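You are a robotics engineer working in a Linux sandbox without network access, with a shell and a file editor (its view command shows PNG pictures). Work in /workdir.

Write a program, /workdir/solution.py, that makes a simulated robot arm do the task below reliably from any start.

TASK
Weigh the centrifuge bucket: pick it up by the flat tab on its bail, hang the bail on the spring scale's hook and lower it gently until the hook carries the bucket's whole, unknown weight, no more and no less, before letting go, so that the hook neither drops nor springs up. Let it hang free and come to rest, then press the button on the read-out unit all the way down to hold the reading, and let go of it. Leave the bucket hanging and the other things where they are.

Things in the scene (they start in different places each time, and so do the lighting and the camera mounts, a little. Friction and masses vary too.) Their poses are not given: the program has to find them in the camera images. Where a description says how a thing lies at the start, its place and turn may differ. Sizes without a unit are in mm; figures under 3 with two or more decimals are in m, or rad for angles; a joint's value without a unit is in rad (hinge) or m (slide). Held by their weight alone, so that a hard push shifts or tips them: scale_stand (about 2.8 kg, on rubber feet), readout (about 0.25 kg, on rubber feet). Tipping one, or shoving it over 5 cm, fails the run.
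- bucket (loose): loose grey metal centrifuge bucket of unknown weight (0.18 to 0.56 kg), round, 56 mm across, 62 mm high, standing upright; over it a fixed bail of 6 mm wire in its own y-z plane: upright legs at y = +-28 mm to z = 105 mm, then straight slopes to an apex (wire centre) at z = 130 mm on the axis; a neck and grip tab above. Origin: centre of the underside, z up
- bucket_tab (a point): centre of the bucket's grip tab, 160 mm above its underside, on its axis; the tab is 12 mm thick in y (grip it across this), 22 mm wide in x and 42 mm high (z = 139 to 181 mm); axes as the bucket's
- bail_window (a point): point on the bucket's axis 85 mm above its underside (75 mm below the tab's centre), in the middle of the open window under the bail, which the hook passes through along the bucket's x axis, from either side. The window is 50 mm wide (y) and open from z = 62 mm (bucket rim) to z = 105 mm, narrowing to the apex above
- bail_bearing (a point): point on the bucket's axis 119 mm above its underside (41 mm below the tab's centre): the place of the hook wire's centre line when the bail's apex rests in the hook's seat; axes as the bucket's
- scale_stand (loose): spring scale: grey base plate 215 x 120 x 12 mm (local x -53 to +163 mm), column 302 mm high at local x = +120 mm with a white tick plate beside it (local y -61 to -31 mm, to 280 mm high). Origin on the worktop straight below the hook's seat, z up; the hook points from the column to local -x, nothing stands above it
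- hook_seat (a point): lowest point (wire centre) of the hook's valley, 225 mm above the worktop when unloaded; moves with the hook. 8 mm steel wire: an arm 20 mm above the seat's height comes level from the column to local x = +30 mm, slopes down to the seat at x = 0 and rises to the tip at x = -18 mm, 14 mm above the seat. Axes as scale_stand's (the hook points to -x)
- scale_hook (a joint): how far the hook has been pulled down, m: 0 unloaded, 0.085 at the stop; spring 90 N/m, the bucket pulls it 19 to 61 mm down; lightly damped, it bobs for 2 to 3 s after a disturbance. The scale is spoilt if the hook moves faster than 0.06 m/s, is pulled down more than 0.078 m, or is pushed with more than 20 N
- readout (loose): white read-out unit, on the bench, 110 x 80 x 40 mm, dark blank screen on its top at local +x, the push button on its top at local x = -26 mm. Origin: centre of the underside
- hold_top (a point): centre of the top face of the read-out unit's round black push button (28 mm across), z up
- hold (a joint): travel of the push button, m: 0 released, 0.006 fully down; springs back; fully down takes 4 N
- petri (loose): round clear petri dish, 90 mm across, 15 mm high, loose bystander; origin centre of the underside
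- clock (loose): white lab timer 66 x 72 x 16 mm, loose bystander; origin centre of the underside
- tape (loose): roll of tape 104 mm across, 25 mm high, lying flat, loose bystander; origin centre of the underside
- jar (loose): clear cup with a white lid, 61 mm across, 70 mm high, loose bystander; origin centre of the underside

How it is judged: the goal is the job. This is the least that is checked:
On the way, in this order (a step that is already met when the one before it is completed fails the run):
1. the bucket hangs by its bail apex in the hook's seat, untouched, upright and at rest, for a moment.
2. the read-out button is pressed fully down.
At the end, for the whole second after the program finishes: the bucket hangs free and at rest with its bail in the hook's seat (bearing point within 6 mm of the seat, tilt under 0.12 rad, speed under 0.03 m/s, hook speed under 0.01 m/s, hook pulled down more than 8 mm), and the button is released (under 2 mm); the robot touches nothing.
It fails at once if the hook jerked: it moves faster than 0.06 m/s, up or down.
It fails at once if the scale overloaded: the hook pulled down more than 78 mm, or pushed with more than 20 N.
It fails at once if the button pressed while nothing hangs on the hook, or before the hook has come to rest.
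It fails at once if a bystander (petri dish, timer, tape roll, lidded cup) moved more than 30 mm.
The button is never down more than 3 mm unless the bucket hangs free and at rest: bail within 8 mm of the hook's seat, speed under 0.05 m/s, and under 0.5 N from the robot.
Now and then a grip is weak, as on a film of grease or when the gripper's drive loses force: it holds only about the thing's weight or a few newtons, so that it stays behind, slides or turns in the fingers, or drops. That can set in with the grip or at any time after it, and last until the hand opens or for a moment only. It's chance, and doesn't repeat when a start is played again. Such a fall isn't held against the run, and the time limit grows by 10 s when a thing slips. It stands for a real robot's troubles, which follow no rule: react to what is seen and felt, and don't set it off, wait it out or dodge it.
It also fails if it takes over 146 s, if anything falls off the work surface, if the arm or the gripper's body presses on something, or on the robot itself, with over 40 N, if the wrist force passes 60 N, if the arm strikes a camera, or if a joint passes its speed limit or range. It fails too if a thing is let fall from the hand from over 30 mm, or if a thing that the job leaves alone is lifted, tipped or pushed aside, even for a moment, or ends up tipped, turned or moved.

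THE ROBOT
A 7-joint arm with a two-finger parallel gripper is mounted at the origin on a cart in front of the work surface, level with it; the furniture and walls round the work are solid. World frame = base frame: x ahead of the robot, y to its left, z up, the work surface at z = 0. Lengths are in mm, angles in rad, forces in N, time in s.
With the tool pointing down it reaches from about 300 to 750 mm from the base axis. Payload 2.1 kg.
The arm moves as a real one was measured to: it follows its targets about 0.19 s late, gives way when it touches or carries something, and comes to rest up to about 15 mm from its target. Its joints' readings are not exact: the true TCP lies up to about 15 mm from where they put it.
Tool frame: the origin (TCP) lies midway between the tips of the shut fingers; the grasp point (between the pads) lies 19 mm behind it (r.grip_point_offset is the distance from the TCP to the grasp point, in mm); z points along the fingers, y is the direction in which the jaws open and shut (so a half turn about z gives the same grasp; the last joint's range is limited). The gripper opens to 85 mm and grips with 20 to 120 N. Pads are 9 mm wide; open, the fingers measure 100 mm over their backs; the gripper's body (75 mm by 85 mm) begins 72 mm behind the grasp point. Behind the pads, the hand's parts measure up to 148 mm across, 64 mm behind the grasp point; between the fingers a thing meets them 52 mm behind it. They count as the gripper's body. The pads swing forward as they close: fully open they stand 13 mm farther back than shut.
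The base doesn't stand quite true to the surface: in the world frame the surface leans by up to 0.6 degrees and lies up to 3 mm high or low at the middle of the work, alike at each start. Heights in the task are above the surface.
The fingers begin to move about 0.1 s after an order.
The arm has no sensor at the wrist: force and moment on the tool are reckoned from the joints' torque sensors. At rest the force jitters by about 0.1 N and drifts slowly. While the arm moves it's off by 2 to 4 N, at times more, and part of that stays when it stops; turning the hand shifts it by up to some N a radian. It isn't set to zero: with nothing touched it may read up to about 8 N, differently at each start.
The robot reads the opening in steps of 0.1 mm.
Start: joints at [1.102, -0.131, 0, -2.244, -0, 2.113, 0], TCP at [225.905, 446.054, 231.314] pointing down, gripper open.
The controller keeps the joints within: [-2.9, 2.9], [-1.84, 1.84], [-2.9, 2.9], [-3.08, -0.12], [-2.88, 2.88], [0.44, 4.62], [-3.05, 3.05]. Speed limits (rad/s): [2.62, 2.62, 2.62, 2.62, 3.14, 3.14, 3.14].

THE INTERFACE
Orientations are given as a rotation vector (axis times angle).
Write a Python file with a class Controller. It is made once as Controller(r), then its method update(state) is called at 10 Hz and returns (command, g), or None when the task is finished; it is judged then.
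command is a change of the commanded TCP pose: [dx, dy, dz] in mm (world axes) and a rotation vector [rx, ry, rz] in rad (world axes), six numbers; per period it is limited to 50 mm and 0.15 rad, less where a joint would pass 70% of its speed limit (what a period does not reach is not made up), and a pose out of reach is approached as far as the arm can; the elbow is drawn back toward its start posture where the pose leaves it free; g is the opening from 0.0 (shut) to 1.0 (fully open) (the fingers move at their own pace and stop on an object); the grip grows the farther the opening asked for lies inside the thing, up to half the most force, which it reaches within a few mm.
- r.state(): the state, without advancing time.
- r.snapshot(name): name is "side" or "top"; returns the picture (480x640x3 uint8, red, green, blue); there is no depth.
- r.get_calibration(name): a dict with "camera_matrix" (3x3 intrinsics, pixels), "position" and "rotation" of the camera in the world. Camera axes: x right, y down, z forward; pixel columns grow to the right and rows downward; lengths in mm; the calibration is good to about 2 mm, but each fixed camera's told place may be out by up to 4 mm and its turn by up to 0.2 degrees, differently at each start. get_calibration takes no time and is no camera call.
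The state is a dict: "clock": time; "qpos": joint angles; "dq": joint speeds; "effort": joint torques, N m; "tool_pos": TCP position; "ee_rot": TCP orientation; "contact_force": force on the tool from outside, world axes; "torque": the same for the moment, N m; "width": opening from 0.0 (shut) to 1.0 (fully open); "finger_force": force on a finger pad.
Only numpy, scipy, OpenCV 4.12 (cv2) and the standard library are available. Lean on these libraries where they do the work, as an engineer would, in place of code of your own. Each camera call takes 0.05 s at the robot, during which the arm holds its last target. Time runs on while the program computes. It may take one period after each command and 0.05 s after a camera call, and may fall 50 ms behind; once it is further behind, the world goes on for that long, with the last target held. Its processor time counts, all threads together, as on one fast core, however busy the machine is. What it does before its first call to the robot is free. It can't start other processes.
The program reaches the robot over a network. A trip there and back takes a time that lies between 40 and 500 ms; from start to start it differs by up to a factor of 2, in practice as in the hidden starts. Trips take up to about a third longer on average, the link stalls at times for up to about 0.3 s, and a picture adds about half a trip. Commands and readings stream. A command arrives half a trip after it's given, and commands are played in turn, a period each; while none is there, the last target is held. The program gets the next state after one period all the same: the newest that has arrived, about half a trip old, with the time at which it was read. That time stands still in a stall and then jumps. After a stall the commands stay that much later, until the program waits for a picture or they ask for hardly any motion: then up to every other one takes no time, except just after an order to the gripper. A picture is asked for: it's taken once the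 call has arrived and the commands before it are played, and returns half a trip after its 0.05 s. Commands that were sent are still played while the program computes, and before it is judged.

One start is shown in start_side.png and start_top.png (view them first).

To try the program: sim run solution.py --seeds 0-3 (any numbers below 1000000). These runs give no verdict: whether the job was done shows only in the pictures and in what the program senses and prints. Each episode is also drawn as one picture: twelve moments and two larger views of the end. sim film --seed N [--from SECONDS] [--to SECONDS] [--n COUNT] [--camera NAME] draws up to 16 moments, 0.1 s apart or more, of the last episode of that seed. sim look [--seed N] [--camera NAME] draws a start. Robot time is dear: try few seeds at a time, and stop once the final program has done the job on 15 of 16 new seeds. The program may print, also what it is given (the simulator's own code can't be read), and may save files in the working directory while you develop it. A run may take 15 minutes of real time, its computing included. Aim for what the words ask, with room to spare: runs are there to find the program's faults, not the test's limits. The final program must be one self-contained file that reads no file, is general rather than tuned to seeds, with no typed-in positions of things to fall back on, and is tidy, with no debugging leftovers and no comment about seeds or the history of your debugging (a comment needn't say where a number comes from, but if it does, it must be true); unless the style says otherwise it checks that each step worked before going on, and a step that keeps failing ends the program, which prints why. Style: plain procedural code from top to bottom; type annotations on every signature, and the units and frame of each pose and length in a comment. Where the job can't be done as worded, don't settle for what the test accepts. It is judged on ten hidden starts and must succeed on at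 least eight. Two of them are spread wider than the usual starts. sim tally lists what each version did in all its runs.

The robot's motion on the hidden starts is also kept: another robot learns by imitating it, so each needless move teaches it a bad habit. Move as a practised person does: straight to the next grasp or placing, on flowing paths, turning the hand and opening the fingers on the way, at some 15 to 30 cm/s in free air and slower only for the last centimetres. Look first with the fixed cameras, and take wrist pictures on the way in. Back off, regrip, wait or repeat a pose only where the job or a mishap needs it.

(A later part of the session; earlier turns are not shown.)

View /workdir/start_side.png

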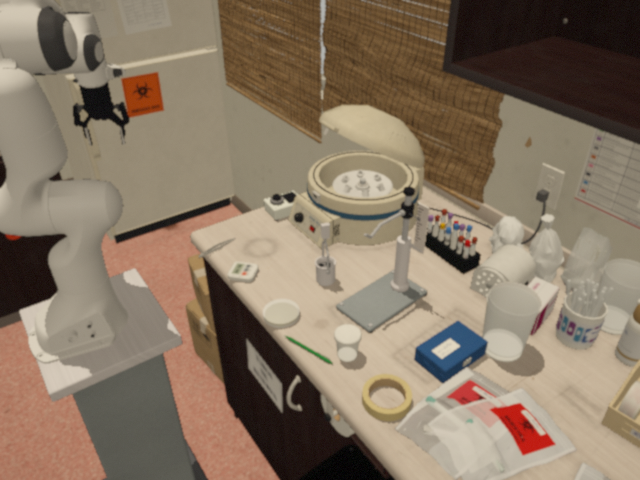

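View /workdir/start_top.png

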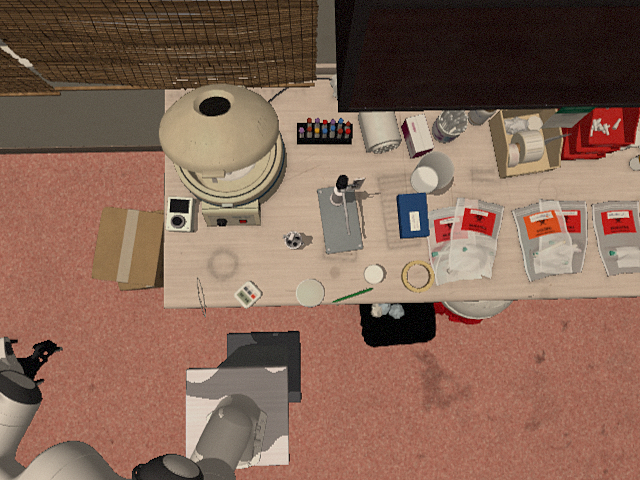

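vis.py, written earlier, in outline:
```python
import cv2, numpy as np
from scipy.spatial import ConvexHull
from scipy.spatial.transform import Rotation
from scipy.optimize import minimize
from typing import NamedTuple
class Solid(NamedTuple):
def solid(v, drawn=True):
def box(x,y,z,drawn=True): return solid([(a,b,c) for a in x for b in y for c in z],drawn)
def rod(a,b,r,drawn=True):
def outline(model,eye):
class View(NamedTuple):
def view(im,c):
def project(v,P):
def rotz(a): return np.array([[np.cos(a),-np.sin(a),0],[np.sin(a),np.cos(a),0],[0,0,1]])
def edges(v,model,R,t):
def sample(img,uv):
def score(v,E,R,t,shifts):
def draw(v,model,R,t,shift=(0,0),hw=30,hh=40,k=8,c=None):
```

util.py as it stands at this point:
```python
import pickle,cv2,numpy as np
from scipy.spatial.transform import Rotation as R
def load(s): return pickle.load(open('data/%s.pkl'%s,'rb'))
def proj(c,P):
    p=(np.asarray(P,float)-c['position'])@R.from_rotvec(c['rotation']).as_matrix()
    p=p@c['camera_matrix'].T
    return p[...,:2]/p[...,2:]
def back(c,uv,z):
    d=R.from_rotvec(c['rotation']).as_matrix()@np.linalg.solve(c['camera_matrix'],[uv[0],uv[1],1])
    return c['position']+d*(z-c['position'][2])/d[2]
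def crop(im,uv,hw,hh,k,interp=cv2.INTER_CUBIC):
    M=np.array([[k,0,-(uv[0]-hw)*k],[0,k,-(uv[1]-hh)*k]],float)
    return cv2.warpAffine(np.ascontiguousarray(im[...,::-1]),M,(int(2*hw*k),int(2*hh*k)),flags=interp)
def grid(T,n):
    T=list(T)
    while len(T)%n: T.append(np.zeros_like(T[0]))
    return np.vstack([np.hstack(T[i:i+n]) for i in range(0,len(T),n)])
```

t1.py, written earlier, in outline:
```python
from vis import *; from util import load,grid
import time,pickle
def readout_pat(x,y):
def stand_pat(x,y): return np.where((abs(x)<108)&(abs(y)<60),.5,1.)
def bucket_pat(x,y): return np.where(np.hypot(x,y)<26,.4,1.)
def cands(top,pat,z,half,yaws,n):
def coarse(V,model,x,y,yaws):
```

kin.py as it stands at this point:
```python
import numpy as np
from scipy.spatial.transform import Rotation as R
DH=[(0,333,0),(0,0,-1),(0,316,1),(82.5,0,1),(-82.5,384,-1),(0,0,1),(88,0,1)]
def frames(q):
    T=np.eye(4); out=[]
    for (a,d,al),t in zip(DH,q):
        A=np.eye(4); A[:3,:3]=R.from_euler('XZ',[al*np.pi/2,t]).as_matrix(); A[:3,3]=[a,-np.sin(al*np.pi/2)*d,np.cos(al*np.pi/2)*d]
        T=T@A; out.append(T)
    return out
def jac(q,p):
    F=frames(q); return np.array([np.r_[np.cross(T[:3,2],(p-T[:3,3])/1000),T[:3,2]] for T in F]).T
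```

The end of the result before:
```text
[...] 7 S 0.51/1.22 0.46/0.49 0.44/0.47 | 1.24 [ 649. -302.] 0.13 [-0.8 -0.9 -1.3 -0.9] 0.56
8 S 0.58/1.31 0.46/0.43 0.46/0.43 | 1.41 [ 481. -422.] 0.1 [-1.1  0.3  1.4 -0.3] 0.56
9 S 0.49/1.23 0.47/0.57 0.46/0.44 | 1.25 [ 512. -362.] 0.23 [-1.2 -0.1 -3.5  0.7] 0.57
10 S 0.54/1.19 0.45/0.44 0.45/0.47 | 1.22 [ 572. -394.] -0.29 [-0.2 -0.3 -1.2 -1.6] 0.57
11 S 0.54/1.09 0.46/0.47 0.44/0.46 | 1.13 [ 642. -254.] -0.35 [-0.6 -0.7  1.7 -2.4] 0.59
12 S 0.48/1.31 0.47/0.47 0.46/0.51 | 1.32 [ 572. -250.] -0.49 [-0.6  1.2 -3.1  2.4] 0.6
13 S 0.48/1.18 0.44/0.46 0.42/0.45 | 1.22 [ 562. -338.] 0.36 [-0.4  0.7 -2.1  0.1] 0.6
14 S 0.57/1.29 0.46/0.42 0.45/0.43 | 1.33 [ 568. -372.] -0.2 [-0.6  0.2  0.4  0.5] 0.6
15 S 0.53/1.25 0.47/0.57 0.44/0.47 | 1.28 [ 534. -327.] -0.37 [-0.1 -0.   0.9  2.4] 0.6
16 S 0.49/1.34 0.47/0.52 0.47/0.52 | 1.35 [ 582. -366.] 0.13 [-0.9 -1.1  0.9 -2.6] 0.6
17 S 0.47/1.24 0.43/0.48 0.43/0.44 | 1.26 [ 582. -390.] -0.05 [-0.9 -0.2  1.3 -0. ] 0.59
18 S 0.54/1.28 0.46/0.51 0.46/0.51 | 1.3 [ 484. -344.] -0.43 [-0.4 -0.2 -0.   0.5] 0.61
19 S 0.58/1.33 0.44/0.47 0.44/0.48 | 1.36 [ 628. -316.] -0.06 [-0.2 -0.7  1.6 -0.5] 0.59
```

```bash
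cd /workdir; cat > t3.py <<'E'
from vis import *; from util import load,grid,back
import t1,pickle
from t1 import coarse,fine
F=pickle.load(open('fits.pkl','rb'))
VV={s:[view(load(s)[n],load(s)[n+'_cal']) for n in ('top','side')] for s in range(20)}
for s,(x,y) in {0:(500,130),17:(514,-122)}.items():
    _,a,sh=coarse(VV[s],BUCKET,x,y,np.arange(0,3.14,.2)); F[s]['B']=fine(VV[s],BUCKET,x,y,a,sh); print(F[s]['B'])
pickle.dump(F,open('fits.pkl','wb'))
def avg(k,cam,pts):
    A=[]
    for s in range(20):
        _,t,a,sh=F[s][k]; v=VV[s][cam]; uv=project(v,pts(v,t,a)+t)+sh[cam]
        im=cv2.remap(v.image[...,::-1].astype(np.float32),uv.astype(np.float32),None,cv2.INTER_CUBIC); A.append(im/im.mean())
    A=np.mean(A,0); return (A/A.max()*255).clip(0,255).astype(np.uint8)
def gr(im,x0,y0,step=10,k=6):
    im=im.copy()
    for i in range(0,im.shape[1],step*k):
        for j in range(0,im.shape[0],step*k): cv2.circle(im,(i,j),1,(0,0,255),-1)
    return im
g=np.arange(-50,50,1/6); X,Y=np.meshgrid(g,g)
T=[gr(avg('B',0,lambda v,t,a:np.dstack([X,Y,X*0+z])@rotz(a).T),0,0) for z in (62,45)]
g2=np.arange(-60,60,.2); X2,Y2=np.meshgrid(g2,g2)
T.append(gr(avg('R',0,lambda v,t,a:np.dstack([X2,Y2,X2*0+40])@rotz(a).T),0,0,k=5))
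def bill(x0,zs,xs):
    Xb,Zb=np.meshgrid(xs,zs)
    def f(v,t,a):
        c=rotz(a)@[x0,0,0]; d=t+c-v.pos; b=np.arctan2(d[1],d[0])-np.pi/2
        return np.dstack([Xb,Xb*0,Zb])@rotz(b).T+c
    return f
T2=[gr(avg('B',1,bill(0,np.arange(180,-20,-.2),g2)),0,0,k=5),gr(avg('S',1,bill(120,np.arange(320,120,-.2),g2)),0,0,k=5),gr(avg('R',1,bill(-26,np.arange(180,-20,-.2),g2)),0,0,k=5)]
cv2.imwrite('z.png',np.vstack([np.hstack(T),np.hstack(T2)]))
E
python3 t3.py
```

View /workdir/z.png

```text
(np.float64(0.7594376711264907), array([500., 130.,   0.]), np.float64(2.5743841038660684), array([[-2.22188366,  0.13369766],
       [-3.21910043,  0.94169536]]))
(np.float64(0.8673316469800576), array([ 514., -122.,    0.]), np.float64(0.9319381077961211), array([[ 2.86296621, -4.37177216],
       [ 7.56523882,  0.33262384]]))
```

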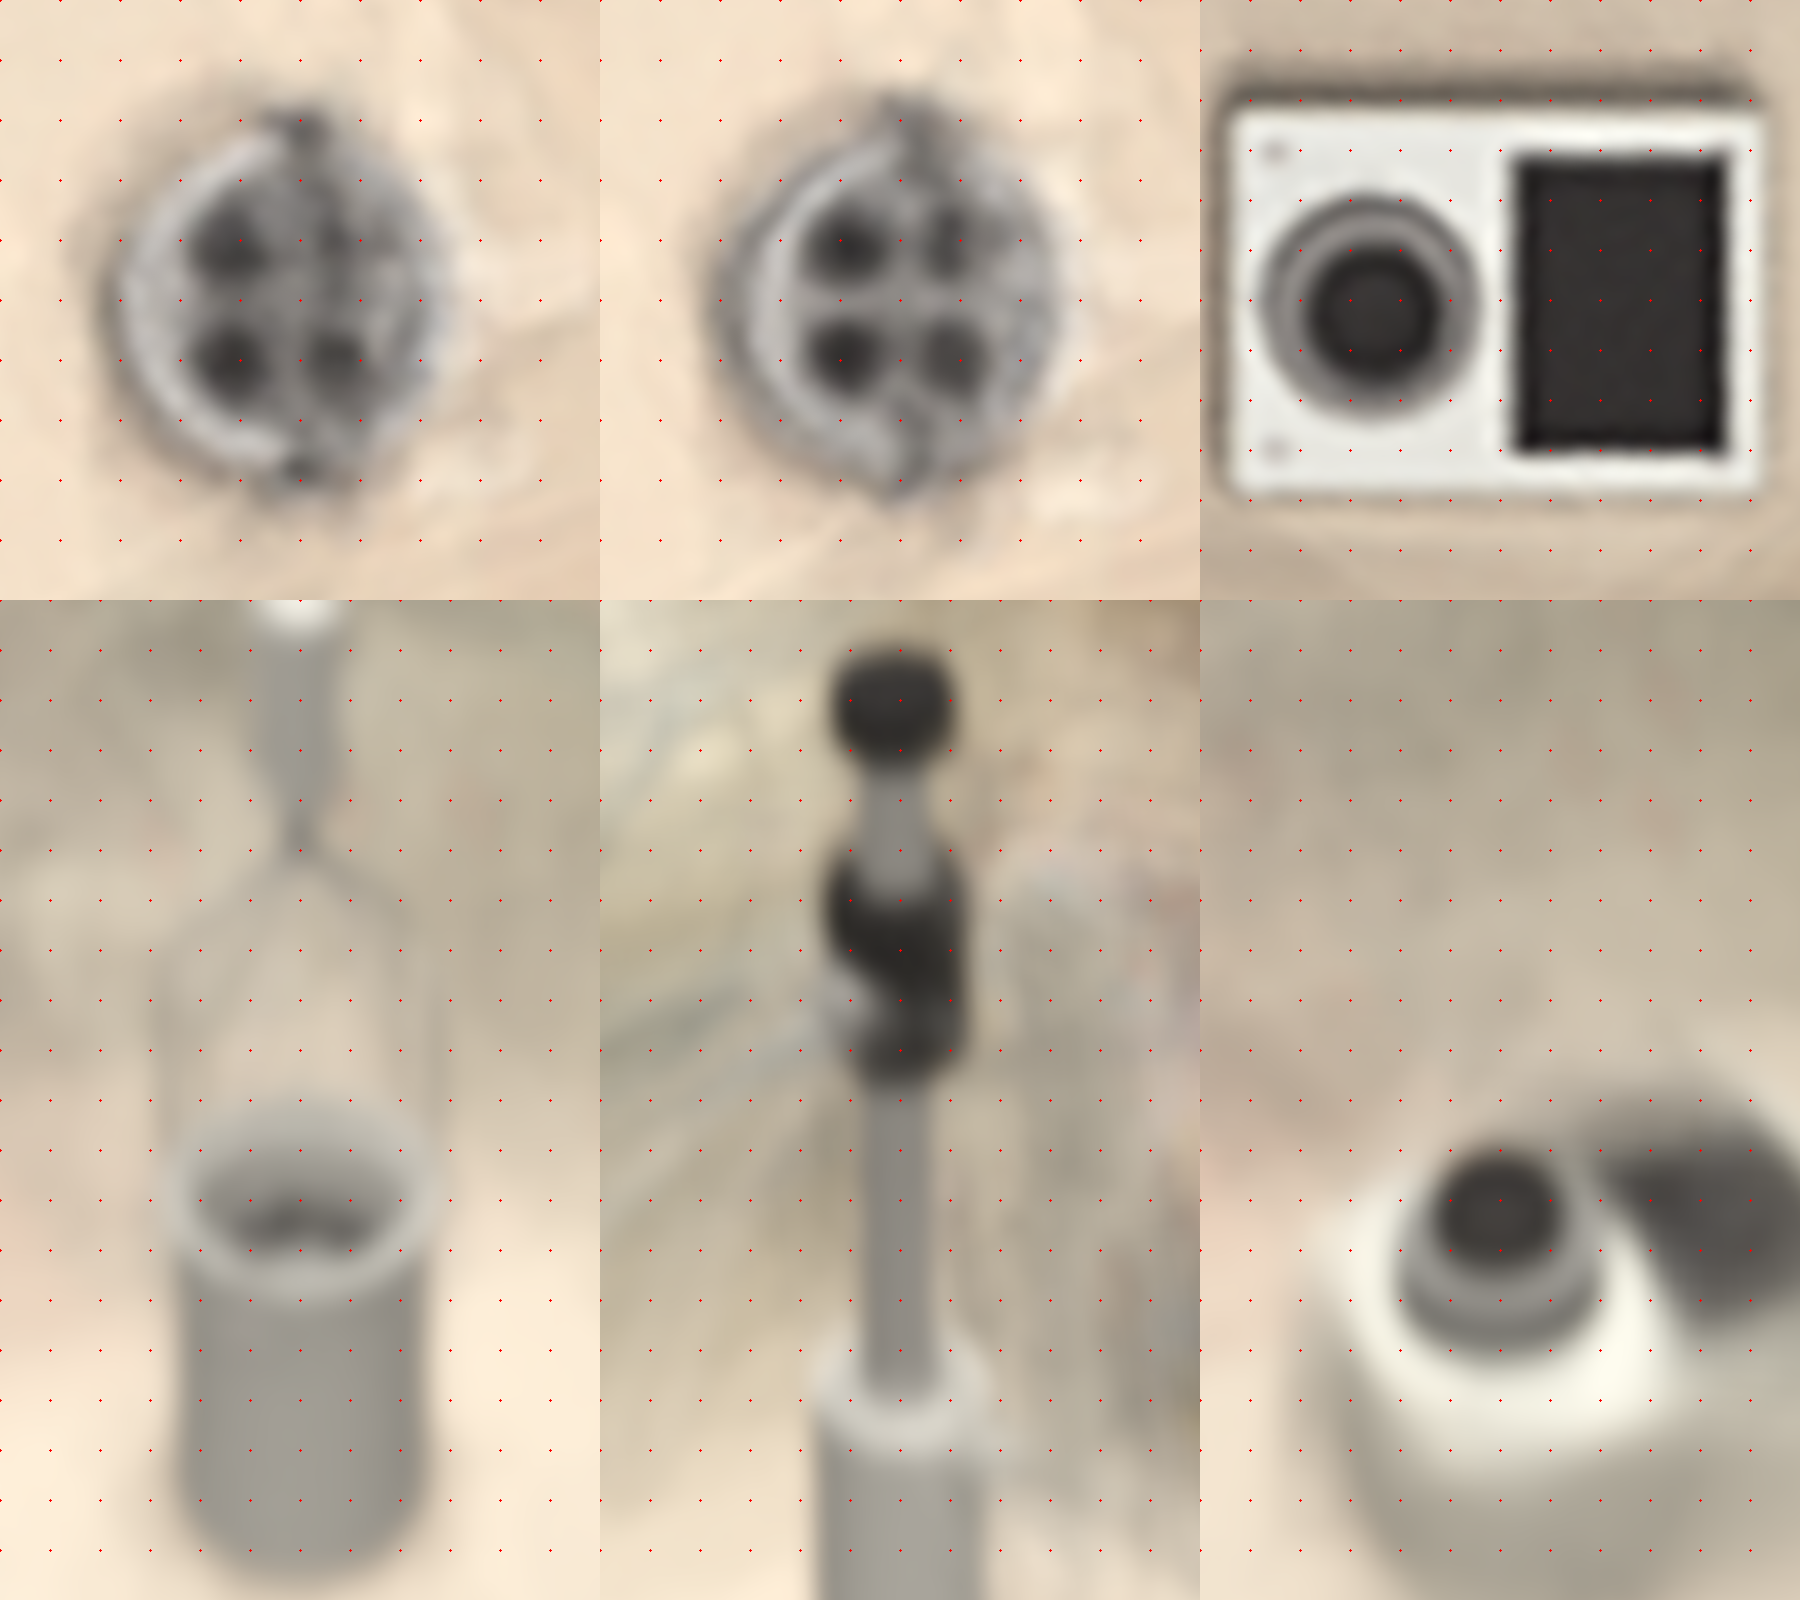

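```bash
cd /workdir; cat > hand.py <<'E'
from vis import *; from util import load,grid
import vis
def bar(a,b,r,hx):
    t=np.arange(8)*np.pi/4+np.arctan2(b[1]-a[1],b[0]-a[0]); ring=r*np.c_[np.cos(t),np.sin(t)]
    return [(x,y,z) for x in (-hx,hx) for y,z in np.vstack([ring+a,ring+b])]
P0=dict(r=37.5,zc=-122,bx=17,by=40,bz=-105,by2=19,bz2=-90,kr=5,kx=19,dr=7,dx=8,cr=6,cx=13,fr=6,fx=10,px=7,pz=-18,pt=6,z0=-162.6)
def hand(w,p=P0):
    z0=p['z0']
    phi=np.arcsin((w/2-5.5)/57.5); th=.70-phi-.19
    K=np.array([13.2,z0+60.9]); J=K+57.5*np.array([np.sin(phi),np.cos(phi)]); D=np.array([30.6,z0+54.9]); E=D+32.1*np.array([np.cos(th),np.sin(th)]); F=J+[18,-6.5]
    tip=57.5*(np.cos(phi)-1)
    parts=[bar(K,J,p['kr'],p['kx']),bar(D,E,p['dr'],p['dx']),bar(E,F,p['cr'],p['cx']),bar(F,J,p['fr'],p['fx']),
       [(x,w/2+y,z) for x in (-p['px'],p['px']) for y in (2,2+p['pt']) for z in (J[1],tip+p['pz'])]]
    m=[solid(np.array(q)*[1,s,1]) for q in parts for s in (-1,1)]
    m+=[rod((0,0,-195),(0,0,p['zc']),p['r']),solid([(x,s*y,z) for x in (-p['bx'],p['bx']) for s in(-1,1) for y,z in ((36,-150),(p['by'],p['bz']),(p['by2'],p['bz2']))]),rod((0,0,-260),(0,0,-192),46,False)]
    return m
def silhouette(model,eye):
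    P,T=outline(model,eye); ray=eye-P; ray/=np.linalg.norm(ray,axis=1,keepdims=True); keep=np.ones(len(P),bool)
    for s in model:
        h=P@s.planes[:,:3].T+s.planes[:,3]+.3; v=ray@s.planes[:,:3].T
        t=-h/np.where(np.abs(v)<1e-9,1e-9,v)
        keep&=np.where(v<0,t,-1e9).max(1)>=np.where(v>=0,t,1e9).min(1)
    return P[keep],T[keep]
g=np.arange(-8,8.1,1.); SH=np.array([(a,b) for a in g for b in g])
def fit(v,E,R,t,s0=None):
    if s0 is None: s0=SH[score(v,E,R,t,SH).argmax()]
    for h in (.4,.15,.05):
        G=s0+h*np.array([(a,b) for a in range(-2,3) for b in range(-2,3)]); s=score(v,E,R,t,G); s0=G[s.argmax()]
    return s.max(),s0
def drawE(v,E,R,t,shift,hw,hh,k):
    uv=project(v,E[0]@R.T+t)+shift; c=(uv.min(0)+uv.max(0))/2
    M=np.array([[k,0,-(c[0]-hw)*k],[0,k,-(c[1]-hh)*k]],float)
    im=cv2.warpAffine(np.ascontiguousarray(v.image[...,::-1]),M,(int(2*hw*k),int(2*hh*k)),flags=cv2.INTER_CUBIC)
    for p in (uv-c+[hw,hh])*k: cv2.circle(im,(int(p[0]),int(p[1])),1,(0,0,255),-1)
    return im
if __name__=='__main__':
    L,P=load('exp1'); D=[(d,'side') for d in P]+[(load(s),'side') for s in (1,2)]+[(load(s),'top') for s in (1,2,3)]
    D=[(view(d[n],d[n+'_cal']),Rotation.from_rotvec(d['st']['ee_rot']).as_matrix(),d['st']['tool_pos'],min(85,d['st']['width']*85)) for d,n in D]
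    S=[None]*len(D)
    def tot(p,upd=False):
        c=0;M={}
        for i,(v,R,t,w) in enumerate(D):
            w=round(w); M[w]=M.get(w) or hand(w,p)
            E=silhouette(M[w],(v.pos-t)@R); s,sh=fit(v,E,R,t,S[i]); c+=s
            if upd: S[i]=sh
        return c/len(D)
    p=dict(P0); best=tot(p,True); print(best)
    for step in (2,2,1,1,.5):
        for k in p:
            if k=='z0': continue
            for d in (step,-step):
                q=dict(p); q[k]+=d; c=tot(q)
                if c>best: best=c;p=q;break
        best=tot(p,True); print(best,p)
    print(np.round(S,2))
    cv2.imwrite('z.png',grid([drawE(v,silhouette(hand(w,p),(v.pos-t)@R),R,t,sh,38,42,6) for (v,R,t,w),sh in zip(D,S)],4))
E
time python3 hand.py
```

View /workdir/z.png

```text
0.615082020682562
0.686479835151521 {'r': 37.5, 'zc': -124, 'bx': 15, 'by': 38, 'bz': -103, 'by2': 21, 'bz2': -88, 'kr': 3, 'kx': 17, 'dr': 5, 'dx': 6, 'cr': 6, 'cx': 11, 'fr': 6, 'fx': 10, 'px': 5, 'pz': -20, 'pt': 8, 'z0': -162.6}
0.72074828310055 {'r': 35.5, 'zc': -126, 'bx': 13, 'by': 36, 'bz': -101, 'by2': 23, 'bz2': -86, 'kr': 3, 'kx': 15, 'dr': 3, 'dx': 6, 'cr': 6, 'cx': 11, 'fr': 6, 'fx': 12, 'px': 3, 'pz': -18, 'pt': 8, 'z0': -162.6}
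0.740354715324187 {'r': 36.5, 'zc': -127, 'bx': 13, 'by': 35, 'bz': -100, 'by2': 24, 'bz2': -85, 'kr': 4, 'kx': 15, 'dr': 3, 'dx': 7, 'cr': 6, 'cx': 11, 'fr': 6, 'fx': 12, 'px': 3, 'pz': -17, 'pt': 8, 'z0': -162.6}
0.7501234503743542 {'r': 36.5, 'zc': -128, 'bx': 13, 'by': 34, 'bz': -101, 'by2': 23, 'bz2': -84, 'kr': 4, 'kx': 15, 'dr': 3, 'dx': 7, 'cr': 6, 'cx': 11, 'fr': 6, 'fx': 12, 'px': 3, 'pz': -16, 'pt': 8, 'z0': -162.6}
0.7523160414960787 {'r': 37.0, 'zc': -128, 'bx': 13, 'by': 34, 'bz': -101, 'by2': 23.5, 'bz2': -83.5, 'kr': 4, 'kx': 15.5, 'dr': 3, 'dx': 7, 'cr': 6, 'cx': 11, 'fr': 6, 'fx': 12, 'px': 3.5, 'pz': -16, 'pt': 8, 'z0': -162.6}
[[-3.35 -3.85]
 [-3.25 -4.5 ]
 [-3.85 -5.6 ]
 [-2.55 -4.75]
 [-2.9  -5.1 ]
 [-3.3  -6.45]
 [-1.95 -7.05]
 [-1.2  -3.6 ]
 [-3.95 -5.45]
 [-4.95  4.4 ]
 [-3.    1.5 ]
 [-0.8   2.9 ]]

real	0m22.151s
user	0m22.221s
sys	0m0.253s
```

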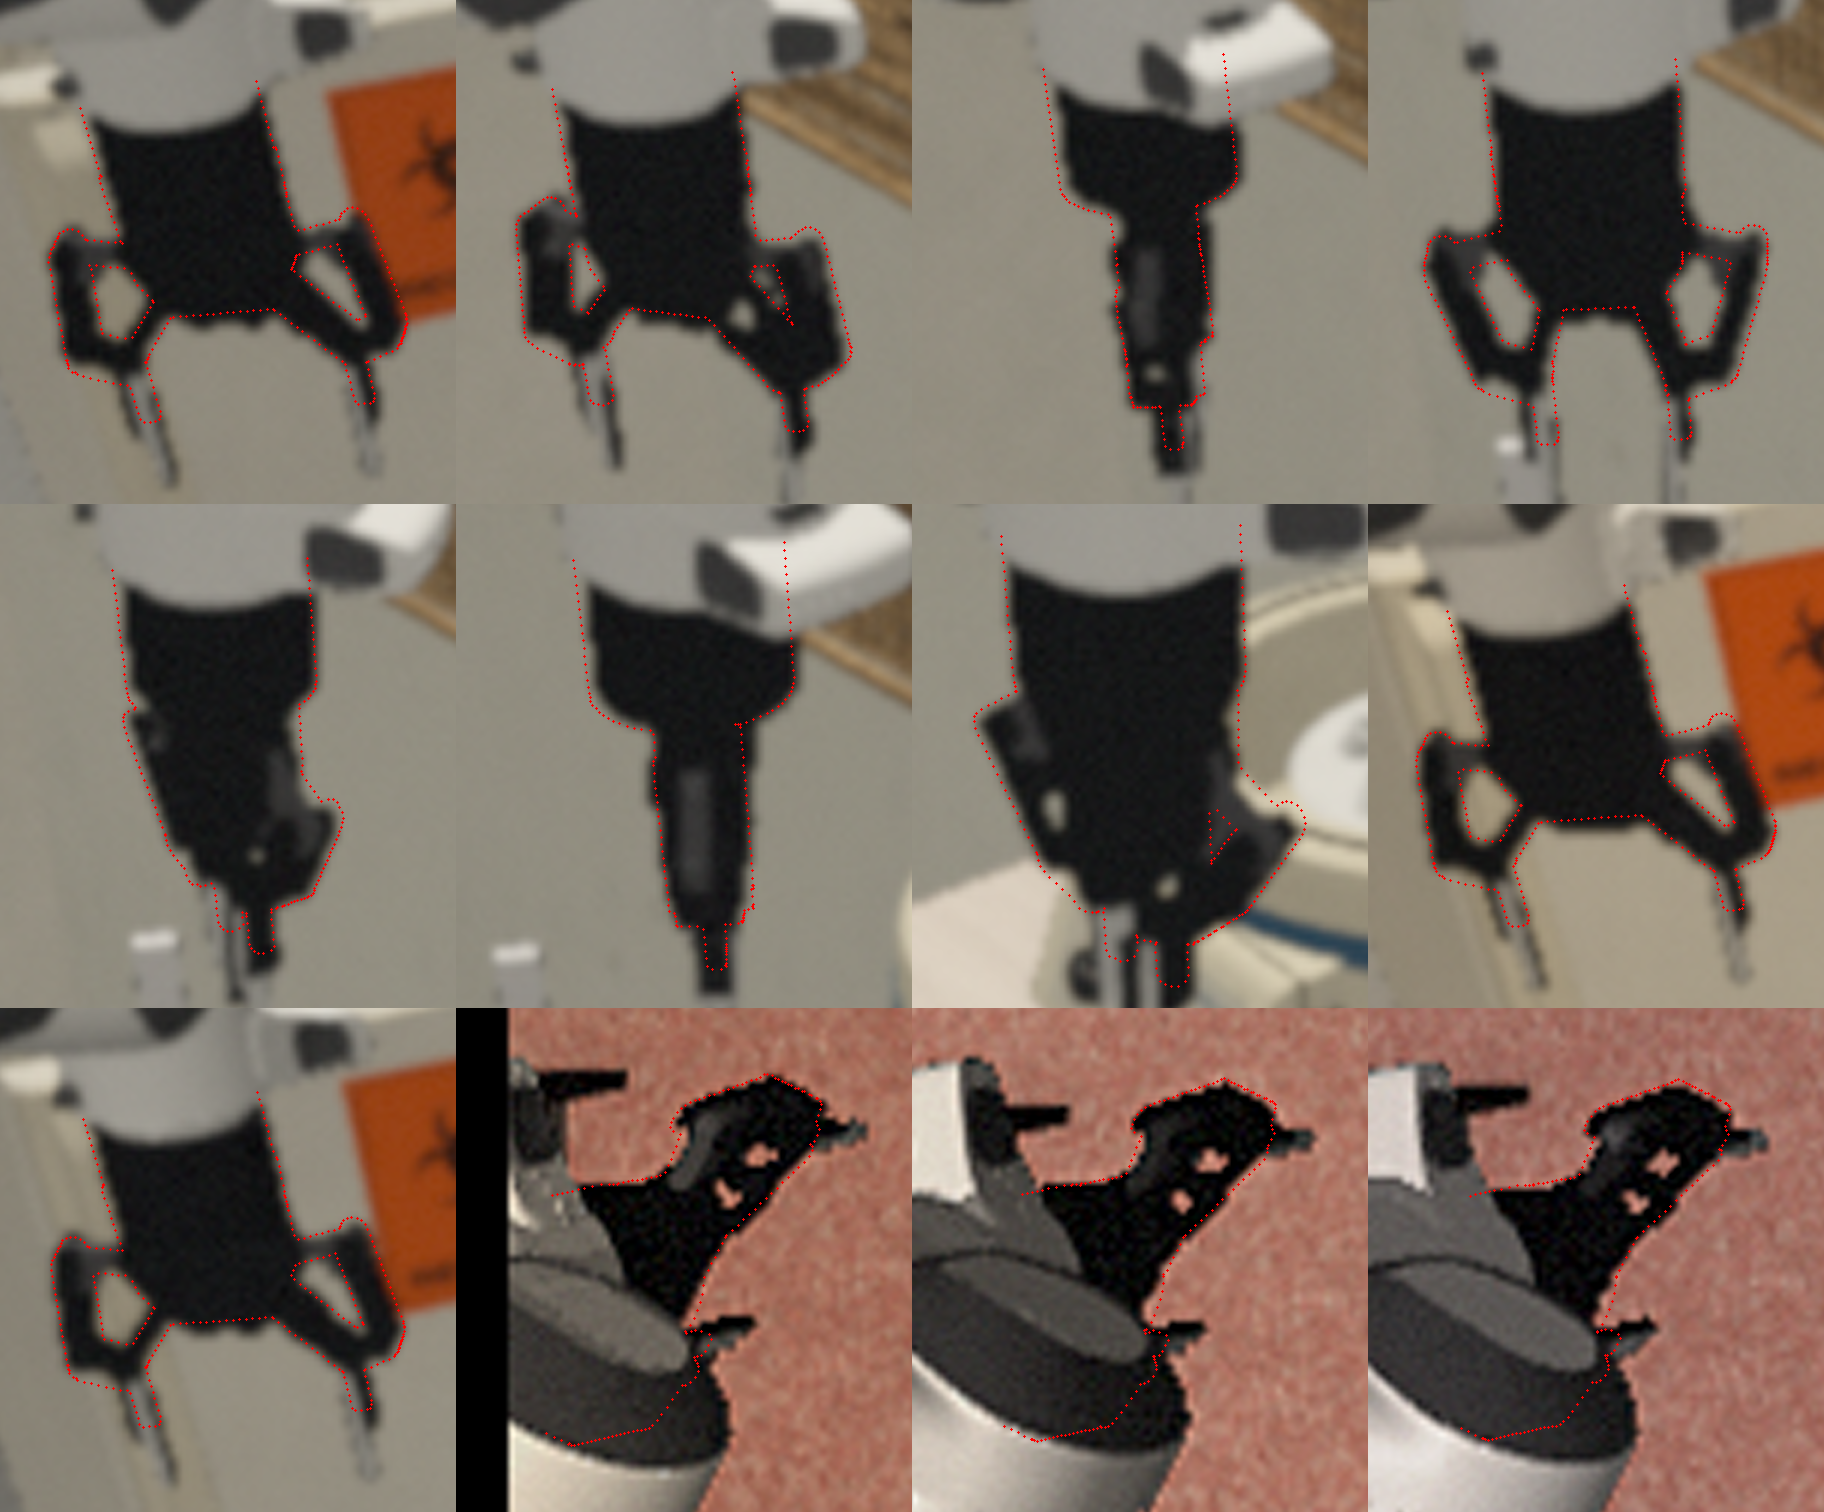

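```bash
cd /workdir; sed -i "s/^P0=.*/P0=dict(r=37.5,zc=-145,bx=15,by=34,bz=-119,by2=23,bz2=-100,kr=4,kx=16,dr=4,dx=7,cr=6,cx=11,fr=6,fx=12,px=6,pz=-18,pt=5,z0=-180.6)/; s/rod((0,0,-195),(0,0,p\['zc'\])/rod((0,0,-185),(0,0,p['zc'])/; s/(36,-150)/(35,-150)/" hand.py; python3 hand.py | tail -14
cat > disc.py <<'E'
from hand import *; from kin import frames
L,P=load('exp1'); T=[]
for d in P[1:]:
    v=view(d['top'],d['top_cal']); F=frames(d['st']['qpos']); R=F[6][:3,:3]; t=F[6][:3,3]; best=[]
    for r in np.arange(34,44,.5):
        E=outline([rod((0,0,-80),(0,0,-79.9),r)],(v.pos-t)@R); s,sh=fit(v,E,R,t); best.append((s,r,sh,E))
    s,r,sh,E=max(best,key=lambda b:b[0]); print(d['st']['tool_pos'].round(),round(s,2),r,sh)
    T.append(drawE(v,E,R,t,sh,38,38,7))
cv2.imwrite('z2.png',grid(T,3))
E
python3 disc.py
```

View /workdir/z2.png

```text
0.7466675412118532
0.7720809798977596 {'r': 37.5, 'zc': -143, 'bx': 13, 'by': 36, 'bz': -119, 'by2': 23, 'bz2': -100, 'kr': 4, 'kx': 14, 'dr': 2, 'dx': 7, 'cr': 6, 'cx': 11, 'fr': 6, 'fx': 10, 'px': 6, 'pz': -20, 'pt': 7, 'z0': -180.6}
[449. 148. 256.] 1.0 34.0 [ 2.05 -3.15]
[464.  96. 238.] 0.99 34.0 [ 1.8 -2.6]
[451. -41. 238.] 1.09 34.0 [ 1.3  -2.55]
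[450. -42. 239.] 1.1 34.0 [ 1.45 -2.6 ]
[ 440. -150.  284.] 1.1 34.0 [ 0.75 -2.75]
[ 399. -327.  296.] 1.1 34.0 [-0.35 -2.4 ]
Traceback (most recent call last):
  File "/workdir/hand.py", line 52, in <module>
    q=dict(p); q[k]+=d; c=tot(q)
                          ~~~^^^
  File "/workdir/hand.py", line 43, in tot
    w=round(w); M[w]=M.get(w) or hand(w,p)
                                 ~~~~^^^^^
  File "/workdir/hand.py", line 14, in hand
    m=[solid(np.array(q)*[1,s,1]) for q in parts for s in (-1,1)]
       ~~~~~^^^^^^^^^^^^^^^^^^^^^
  File "/workdir/vis.py", line 14, in solid
    v=np.asarray(v,float); h=ConvexHull(v)
                             ~~~~~~~~~~^^^
  File "scipy/spatial/_qhull.pyx", line 2492, in scipy.spatial._qhull.ConvexHull.__init__
  File "scipy/spatial/_qhull.pyx", line 356, in scipy.spatial._qhull._Qhull.__init__
scipy.spatial._qhull.QhullError: QH6154 Qhull precision error: Initial simplex is flat (facet 1 is coplanar with the interior point)

While executing:  | qhull i Qt
Options selected for Qhull 2020.2.r 2020/08/31:
  run-id 687624507  incidence  Qtriangulate  _pre-merge  _zero-centrum
  _max-width 32  Error-roundoff 1.6e-13  _one-merge 1.2e-12
  _near-inside 5.8e-12  Visible-distance 3.3e-13  U-max-coplanar 3.3e-13
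  Width-outside 6.6e-13  _wide-facet 2e-12  _maxoutside 1.3e-12

precision problems (corrected unless 'Q0' or an error)
      2 degenerate hyperplanes recomputed with gaussian elimination
      2 nearly singular or axis-parallel hyperplanes
      2 zero divisors during back substitute
      3 zero divisors during gaussian elimination

The input to qhull appears to be less than 3 dimensional, or a
computation has overflowed.

Qhull could not construct a clearly convex simplex from points:
- p1(v4):    -7   -31 -1.3e+02
- p8(v3):    -7   -62 -1.3e+02
- p16(v2):     7   -31 -1.3e+02
- p0(v1):    -7   -31 -1.3e+02

The center point is coplanar with a facet, or a vertex is coplanar
with a neighboring facet.  The maximum round off error for
computing distances is 1.6e-13.  The center point, facets and distances
to the center point are as follows:

center point     -3.5   -38.48   -127.2

facet p8 p16 p0 distance= -1.4e-14
facet p1 p16 p0 distance= -7.9
facet p1 p8 p0 distance= -3.5
facet p1 p8 p16 distance=    0

These points either have a maximum or minimum x-coordinate, or
they maximize the determinant for k coordinates.  Trial points
are first selected from points that maximize a coordinate.

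The min and max coordinates for each dimension are:
  0:        -7         7  difference=   14
  1:    -62.13  -2.225e-308  difference= 62.13
  2:    -131.7  -2.225e-308  difference= 131.7

If the input should be full dimensional, you have several options that
may determine an initial simplex:
  - use 'QJ'  to joggle the input and make it full dimensional
  - use 'QbB' to scale the points to the unit cube
  - use 'QR0' to randomly rotate the input for different maximum points
  - use 'Qs'  to search all points for the initial simplex
  - use 'En'  to specify a maximum roundoff error less than 1.6e-13.
  - trace execution with 'T3' to see the determinant for each point.

If the input is lower dimensional:
  - use 'QJ' to joggle the input and make it full dimensional
  - use 'Qbk:0Bk:0' to delete coordinate k from the input.  You should
    pick the coordinate with the least range.  The hull will have the
    correct topology.
  - determine the flat containing the points, rotate the points
    into a coordinate plane, and delete the other coordinates.
  - add one or more points to make the input full dimensional.
```

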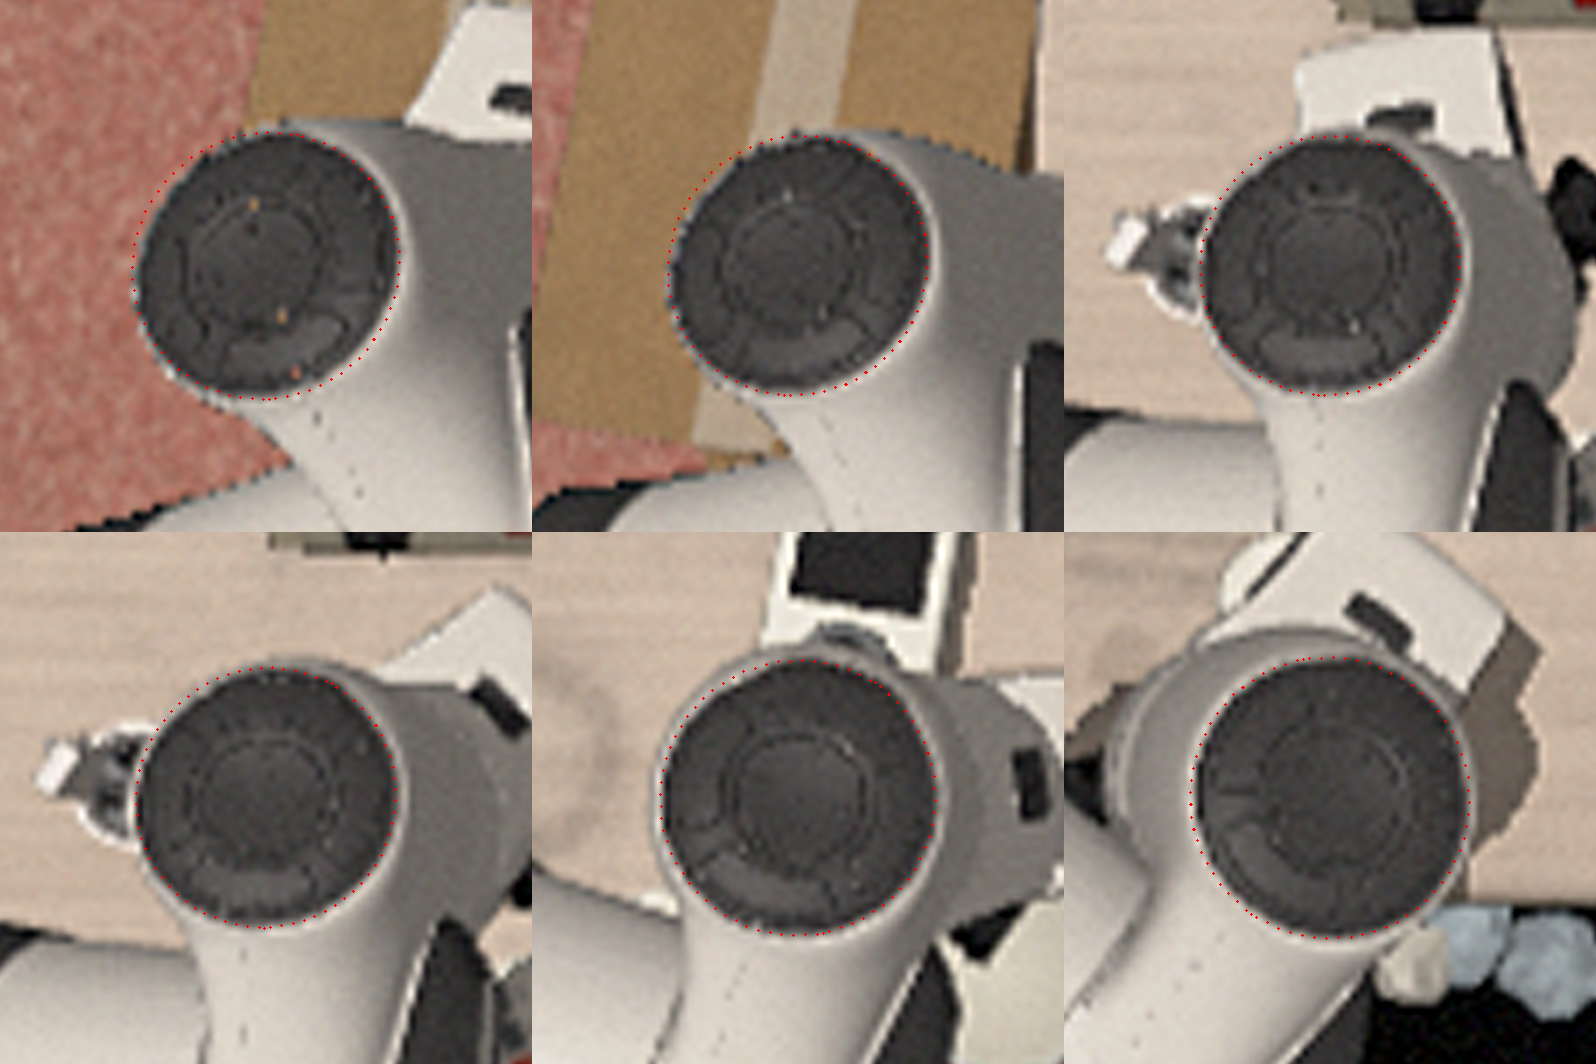

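```bash
cd /workdir; sed -i "s/if k=='z0': continue/if k in('z0','dr'): continue/" hand.py; python3 hand.py | tail -13
cat > disc.py <<'E'
from hand import *; from kin import frames
L,P=load('exp1'); D=[(view(d['top'],d['top_cal']),frames(d['st']['qpos'])[5]) for d in P[1:]]
print(D[0][1].round(2))
for tilt in (.1,.2,.3,.4,.5):
  o=[]
  for r in (32.5,33,33.5,34,34.5):
    c=np.array([92,78,0]); n=np.array([np.sin(tilt),np.cos(tilt),0]); m=[rod(c-.1*n,c,r)]
    f=[fit(v,outline(m,(v.pos-T[:3,3])@T[:3,:3]),T[:3,:3],T[:3,3]) for v,T in D]; o.append(round(np.mean([q[0] for q in f]),3))
  print(tilt,o)
E
python3 disc.py
cat > dims.py <<'E'
from hand import *; import pickle,sys
F=pickle.load(open('fits.pkl','rb')); VV={s:[view(load(s)[n],load(s)[n+'_cal']) for n in ('top','side')] for s in range(20)}
def B(p): return [rod((0,0,0),(0,0,p['h']),p['r']),rod((0,0,p['h']),(0,0,62),p['R']),rod((0,0,62),(0,0,62.1),p['ri']),box((-11,11),(-6,6),(139,181))]+[q for s in (-1,1) for q in (rod((0,28*s,62),(0,28*s,105),p['w']),rod((0,28*s,105),(0,0,130),p['w']),rod((0,26*s,p['tz']),(0,p['ty']*s,p['tz']),p['tr']))]
def S(p): return [rod((120,0,p['z0']),(120,0,p['z1']),p['r1']),rod((120,0,p['z1']),(120,0,290),p['r2']),rod((120,0,p['z2']),(120,0,302),p['r3']),rod((120,0,p['z3']),(120,0,p['z4']),p['r4'])]
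def Rd(p): return [box((-55,55),(-40,40),(p['z0'],40)),box((p['x0'],p['x1']),(-p['y'],p['y']),(40,40.5)),rod((-26,0,40),(-26,0,p['z1']),p['r']),rod((-26,0,p['z1']),(-26,0,p['z2']),14)]
k=sys.argv[1]; mk,p={'B':(B,dict(h=58,r=26,R=28,ri=22.5,w=3,tz=54,ty=35,tr=3.5)),'S':(S,dict(z0=20,z1=160,r1=17,r2=8,z2=292,r3=13,z3=230,z4=260,r4=15)),'R':(Rd,dict(z0=2,x0=3,x1=46,y=30,z1=48,r=21,z2=57))}[k]
def tot(p,upd=False):
    m=mk(p); c=[]
    for s in range(20):
        _,t,a,sh=F[s][k]; R=rotz(a)
        for i,v in enumerate(VV[s]):
            q,z=fit(v,outline(m,(v.pos-t)@R),R,t,sh[i]); c.append(q)
            if upd: sh[i]=z
    return np.mean(c)
best=tot(p,True); print(k,best)
for step in (2,1,1,.5):
    for n in p:
        for d in (step,-step):
            q=dict(p); q[n]+=d
            try: c=tot(q)
            except Exception: continue
            if c>best: best=c;p=q;break
    best=tot(p,True)
print(k,best,p)
E
for k in B S R; do OMP_NUM_THREADS=1 python3 dims.py $k & done; wait
```

```text
0.8129310222868528 {'r': 36.5, 'zc': -144, 'bx': 10, 'by': 38, 'bz': -122.5, 'by2': 25.5, 'bz2': -97, 'kr': 5.5, 'kx': 14, 'dr': 4, 'dx': 4.5, 'cr': 5.5, 'cx': 11, 'fr': 5.5, 'fx': 10, 'px': 6, 'pz': -23.5, 'pt': 6.5, 'z0': -180.6}
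[[-1.65  1.9 ]
 [-2.1   1.95]
 [-2.95  0.7 ]
 [-2.    1.65]
 [-1.85  1.25]
 [-2.4   0.35]
 [-1.55  0.55]
 [ 0.4   2.25]
 [-2.35  0.2 ]
 [-0.35  3.15]
 [ 1.4   0.55]
 [ 3.7   2.15]]
[[ 9.3000e-01 -2.0000e-02  3.7000e-01  3.6204e+02]
 [ 3.7000e-01  1.0000e-02 -9.3000e-01  1.1760e+02]
 [ 1.0000e-02  1.0000e+00  1.0000e-02  5.5331e+02]
 [ 0.0000e+00  0.0000e+00  0.0000e+00  1.0000e+00]]
0.1 [np.float64(1.035), np.float64(1.083), np.float64(1.101), np.float64(1.099), np.float64(1.079)]
0.2 [np.float64(0.984), np.float64(1.048), np.float64(1.089), np.float64(1.103), np.float64(1.098)]
0.3 [np.float64(0.907), np.float64(0.95), np.float64(0.993), np.float64(1.045), np.float64(1.07)]
0.4 [np.float64(0.866), np.float64(0.89), np.float64(0.925), np.float64(0.952), np.float64(0.961)]
0.5 [np.float64(0.857), np.float64(0.867), np.float64(0.873), np.float64(0.872), np.float64(0.88)]
S 0.6465179925773538
S 0.6701150955935339 {'z0': 24.5, 'z1': 160, 'r1': 17, 'r2': 6.5, 'z2': 291, 'r3': 12, 'z3': 229, 'z4': 262, 'r4': 15}
R 0.8155777180968551
R 0.826071993233659 {'z0': 3, 'x0': 4, 'x1': 45, 'y': 28, 'z1': 43.5, 'r': 21.5, 'z2': 58}
B 0.5150080315485769
B 0.5729573788031205 {'h': 61.5, 'r': 24.5, 'R': 23.5, 'ri': 23.5, 'w': 3.5, 'tz': 58.5, 'ty': 30.5, 'tr': -0.5}
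/workdir/vis.py:24: RuntimeWarning: invalid value encountered in divide
  a,b=np.array(a,float),np.array(b,float); d=(b-a)/np.linalg.norm(b-a)
```

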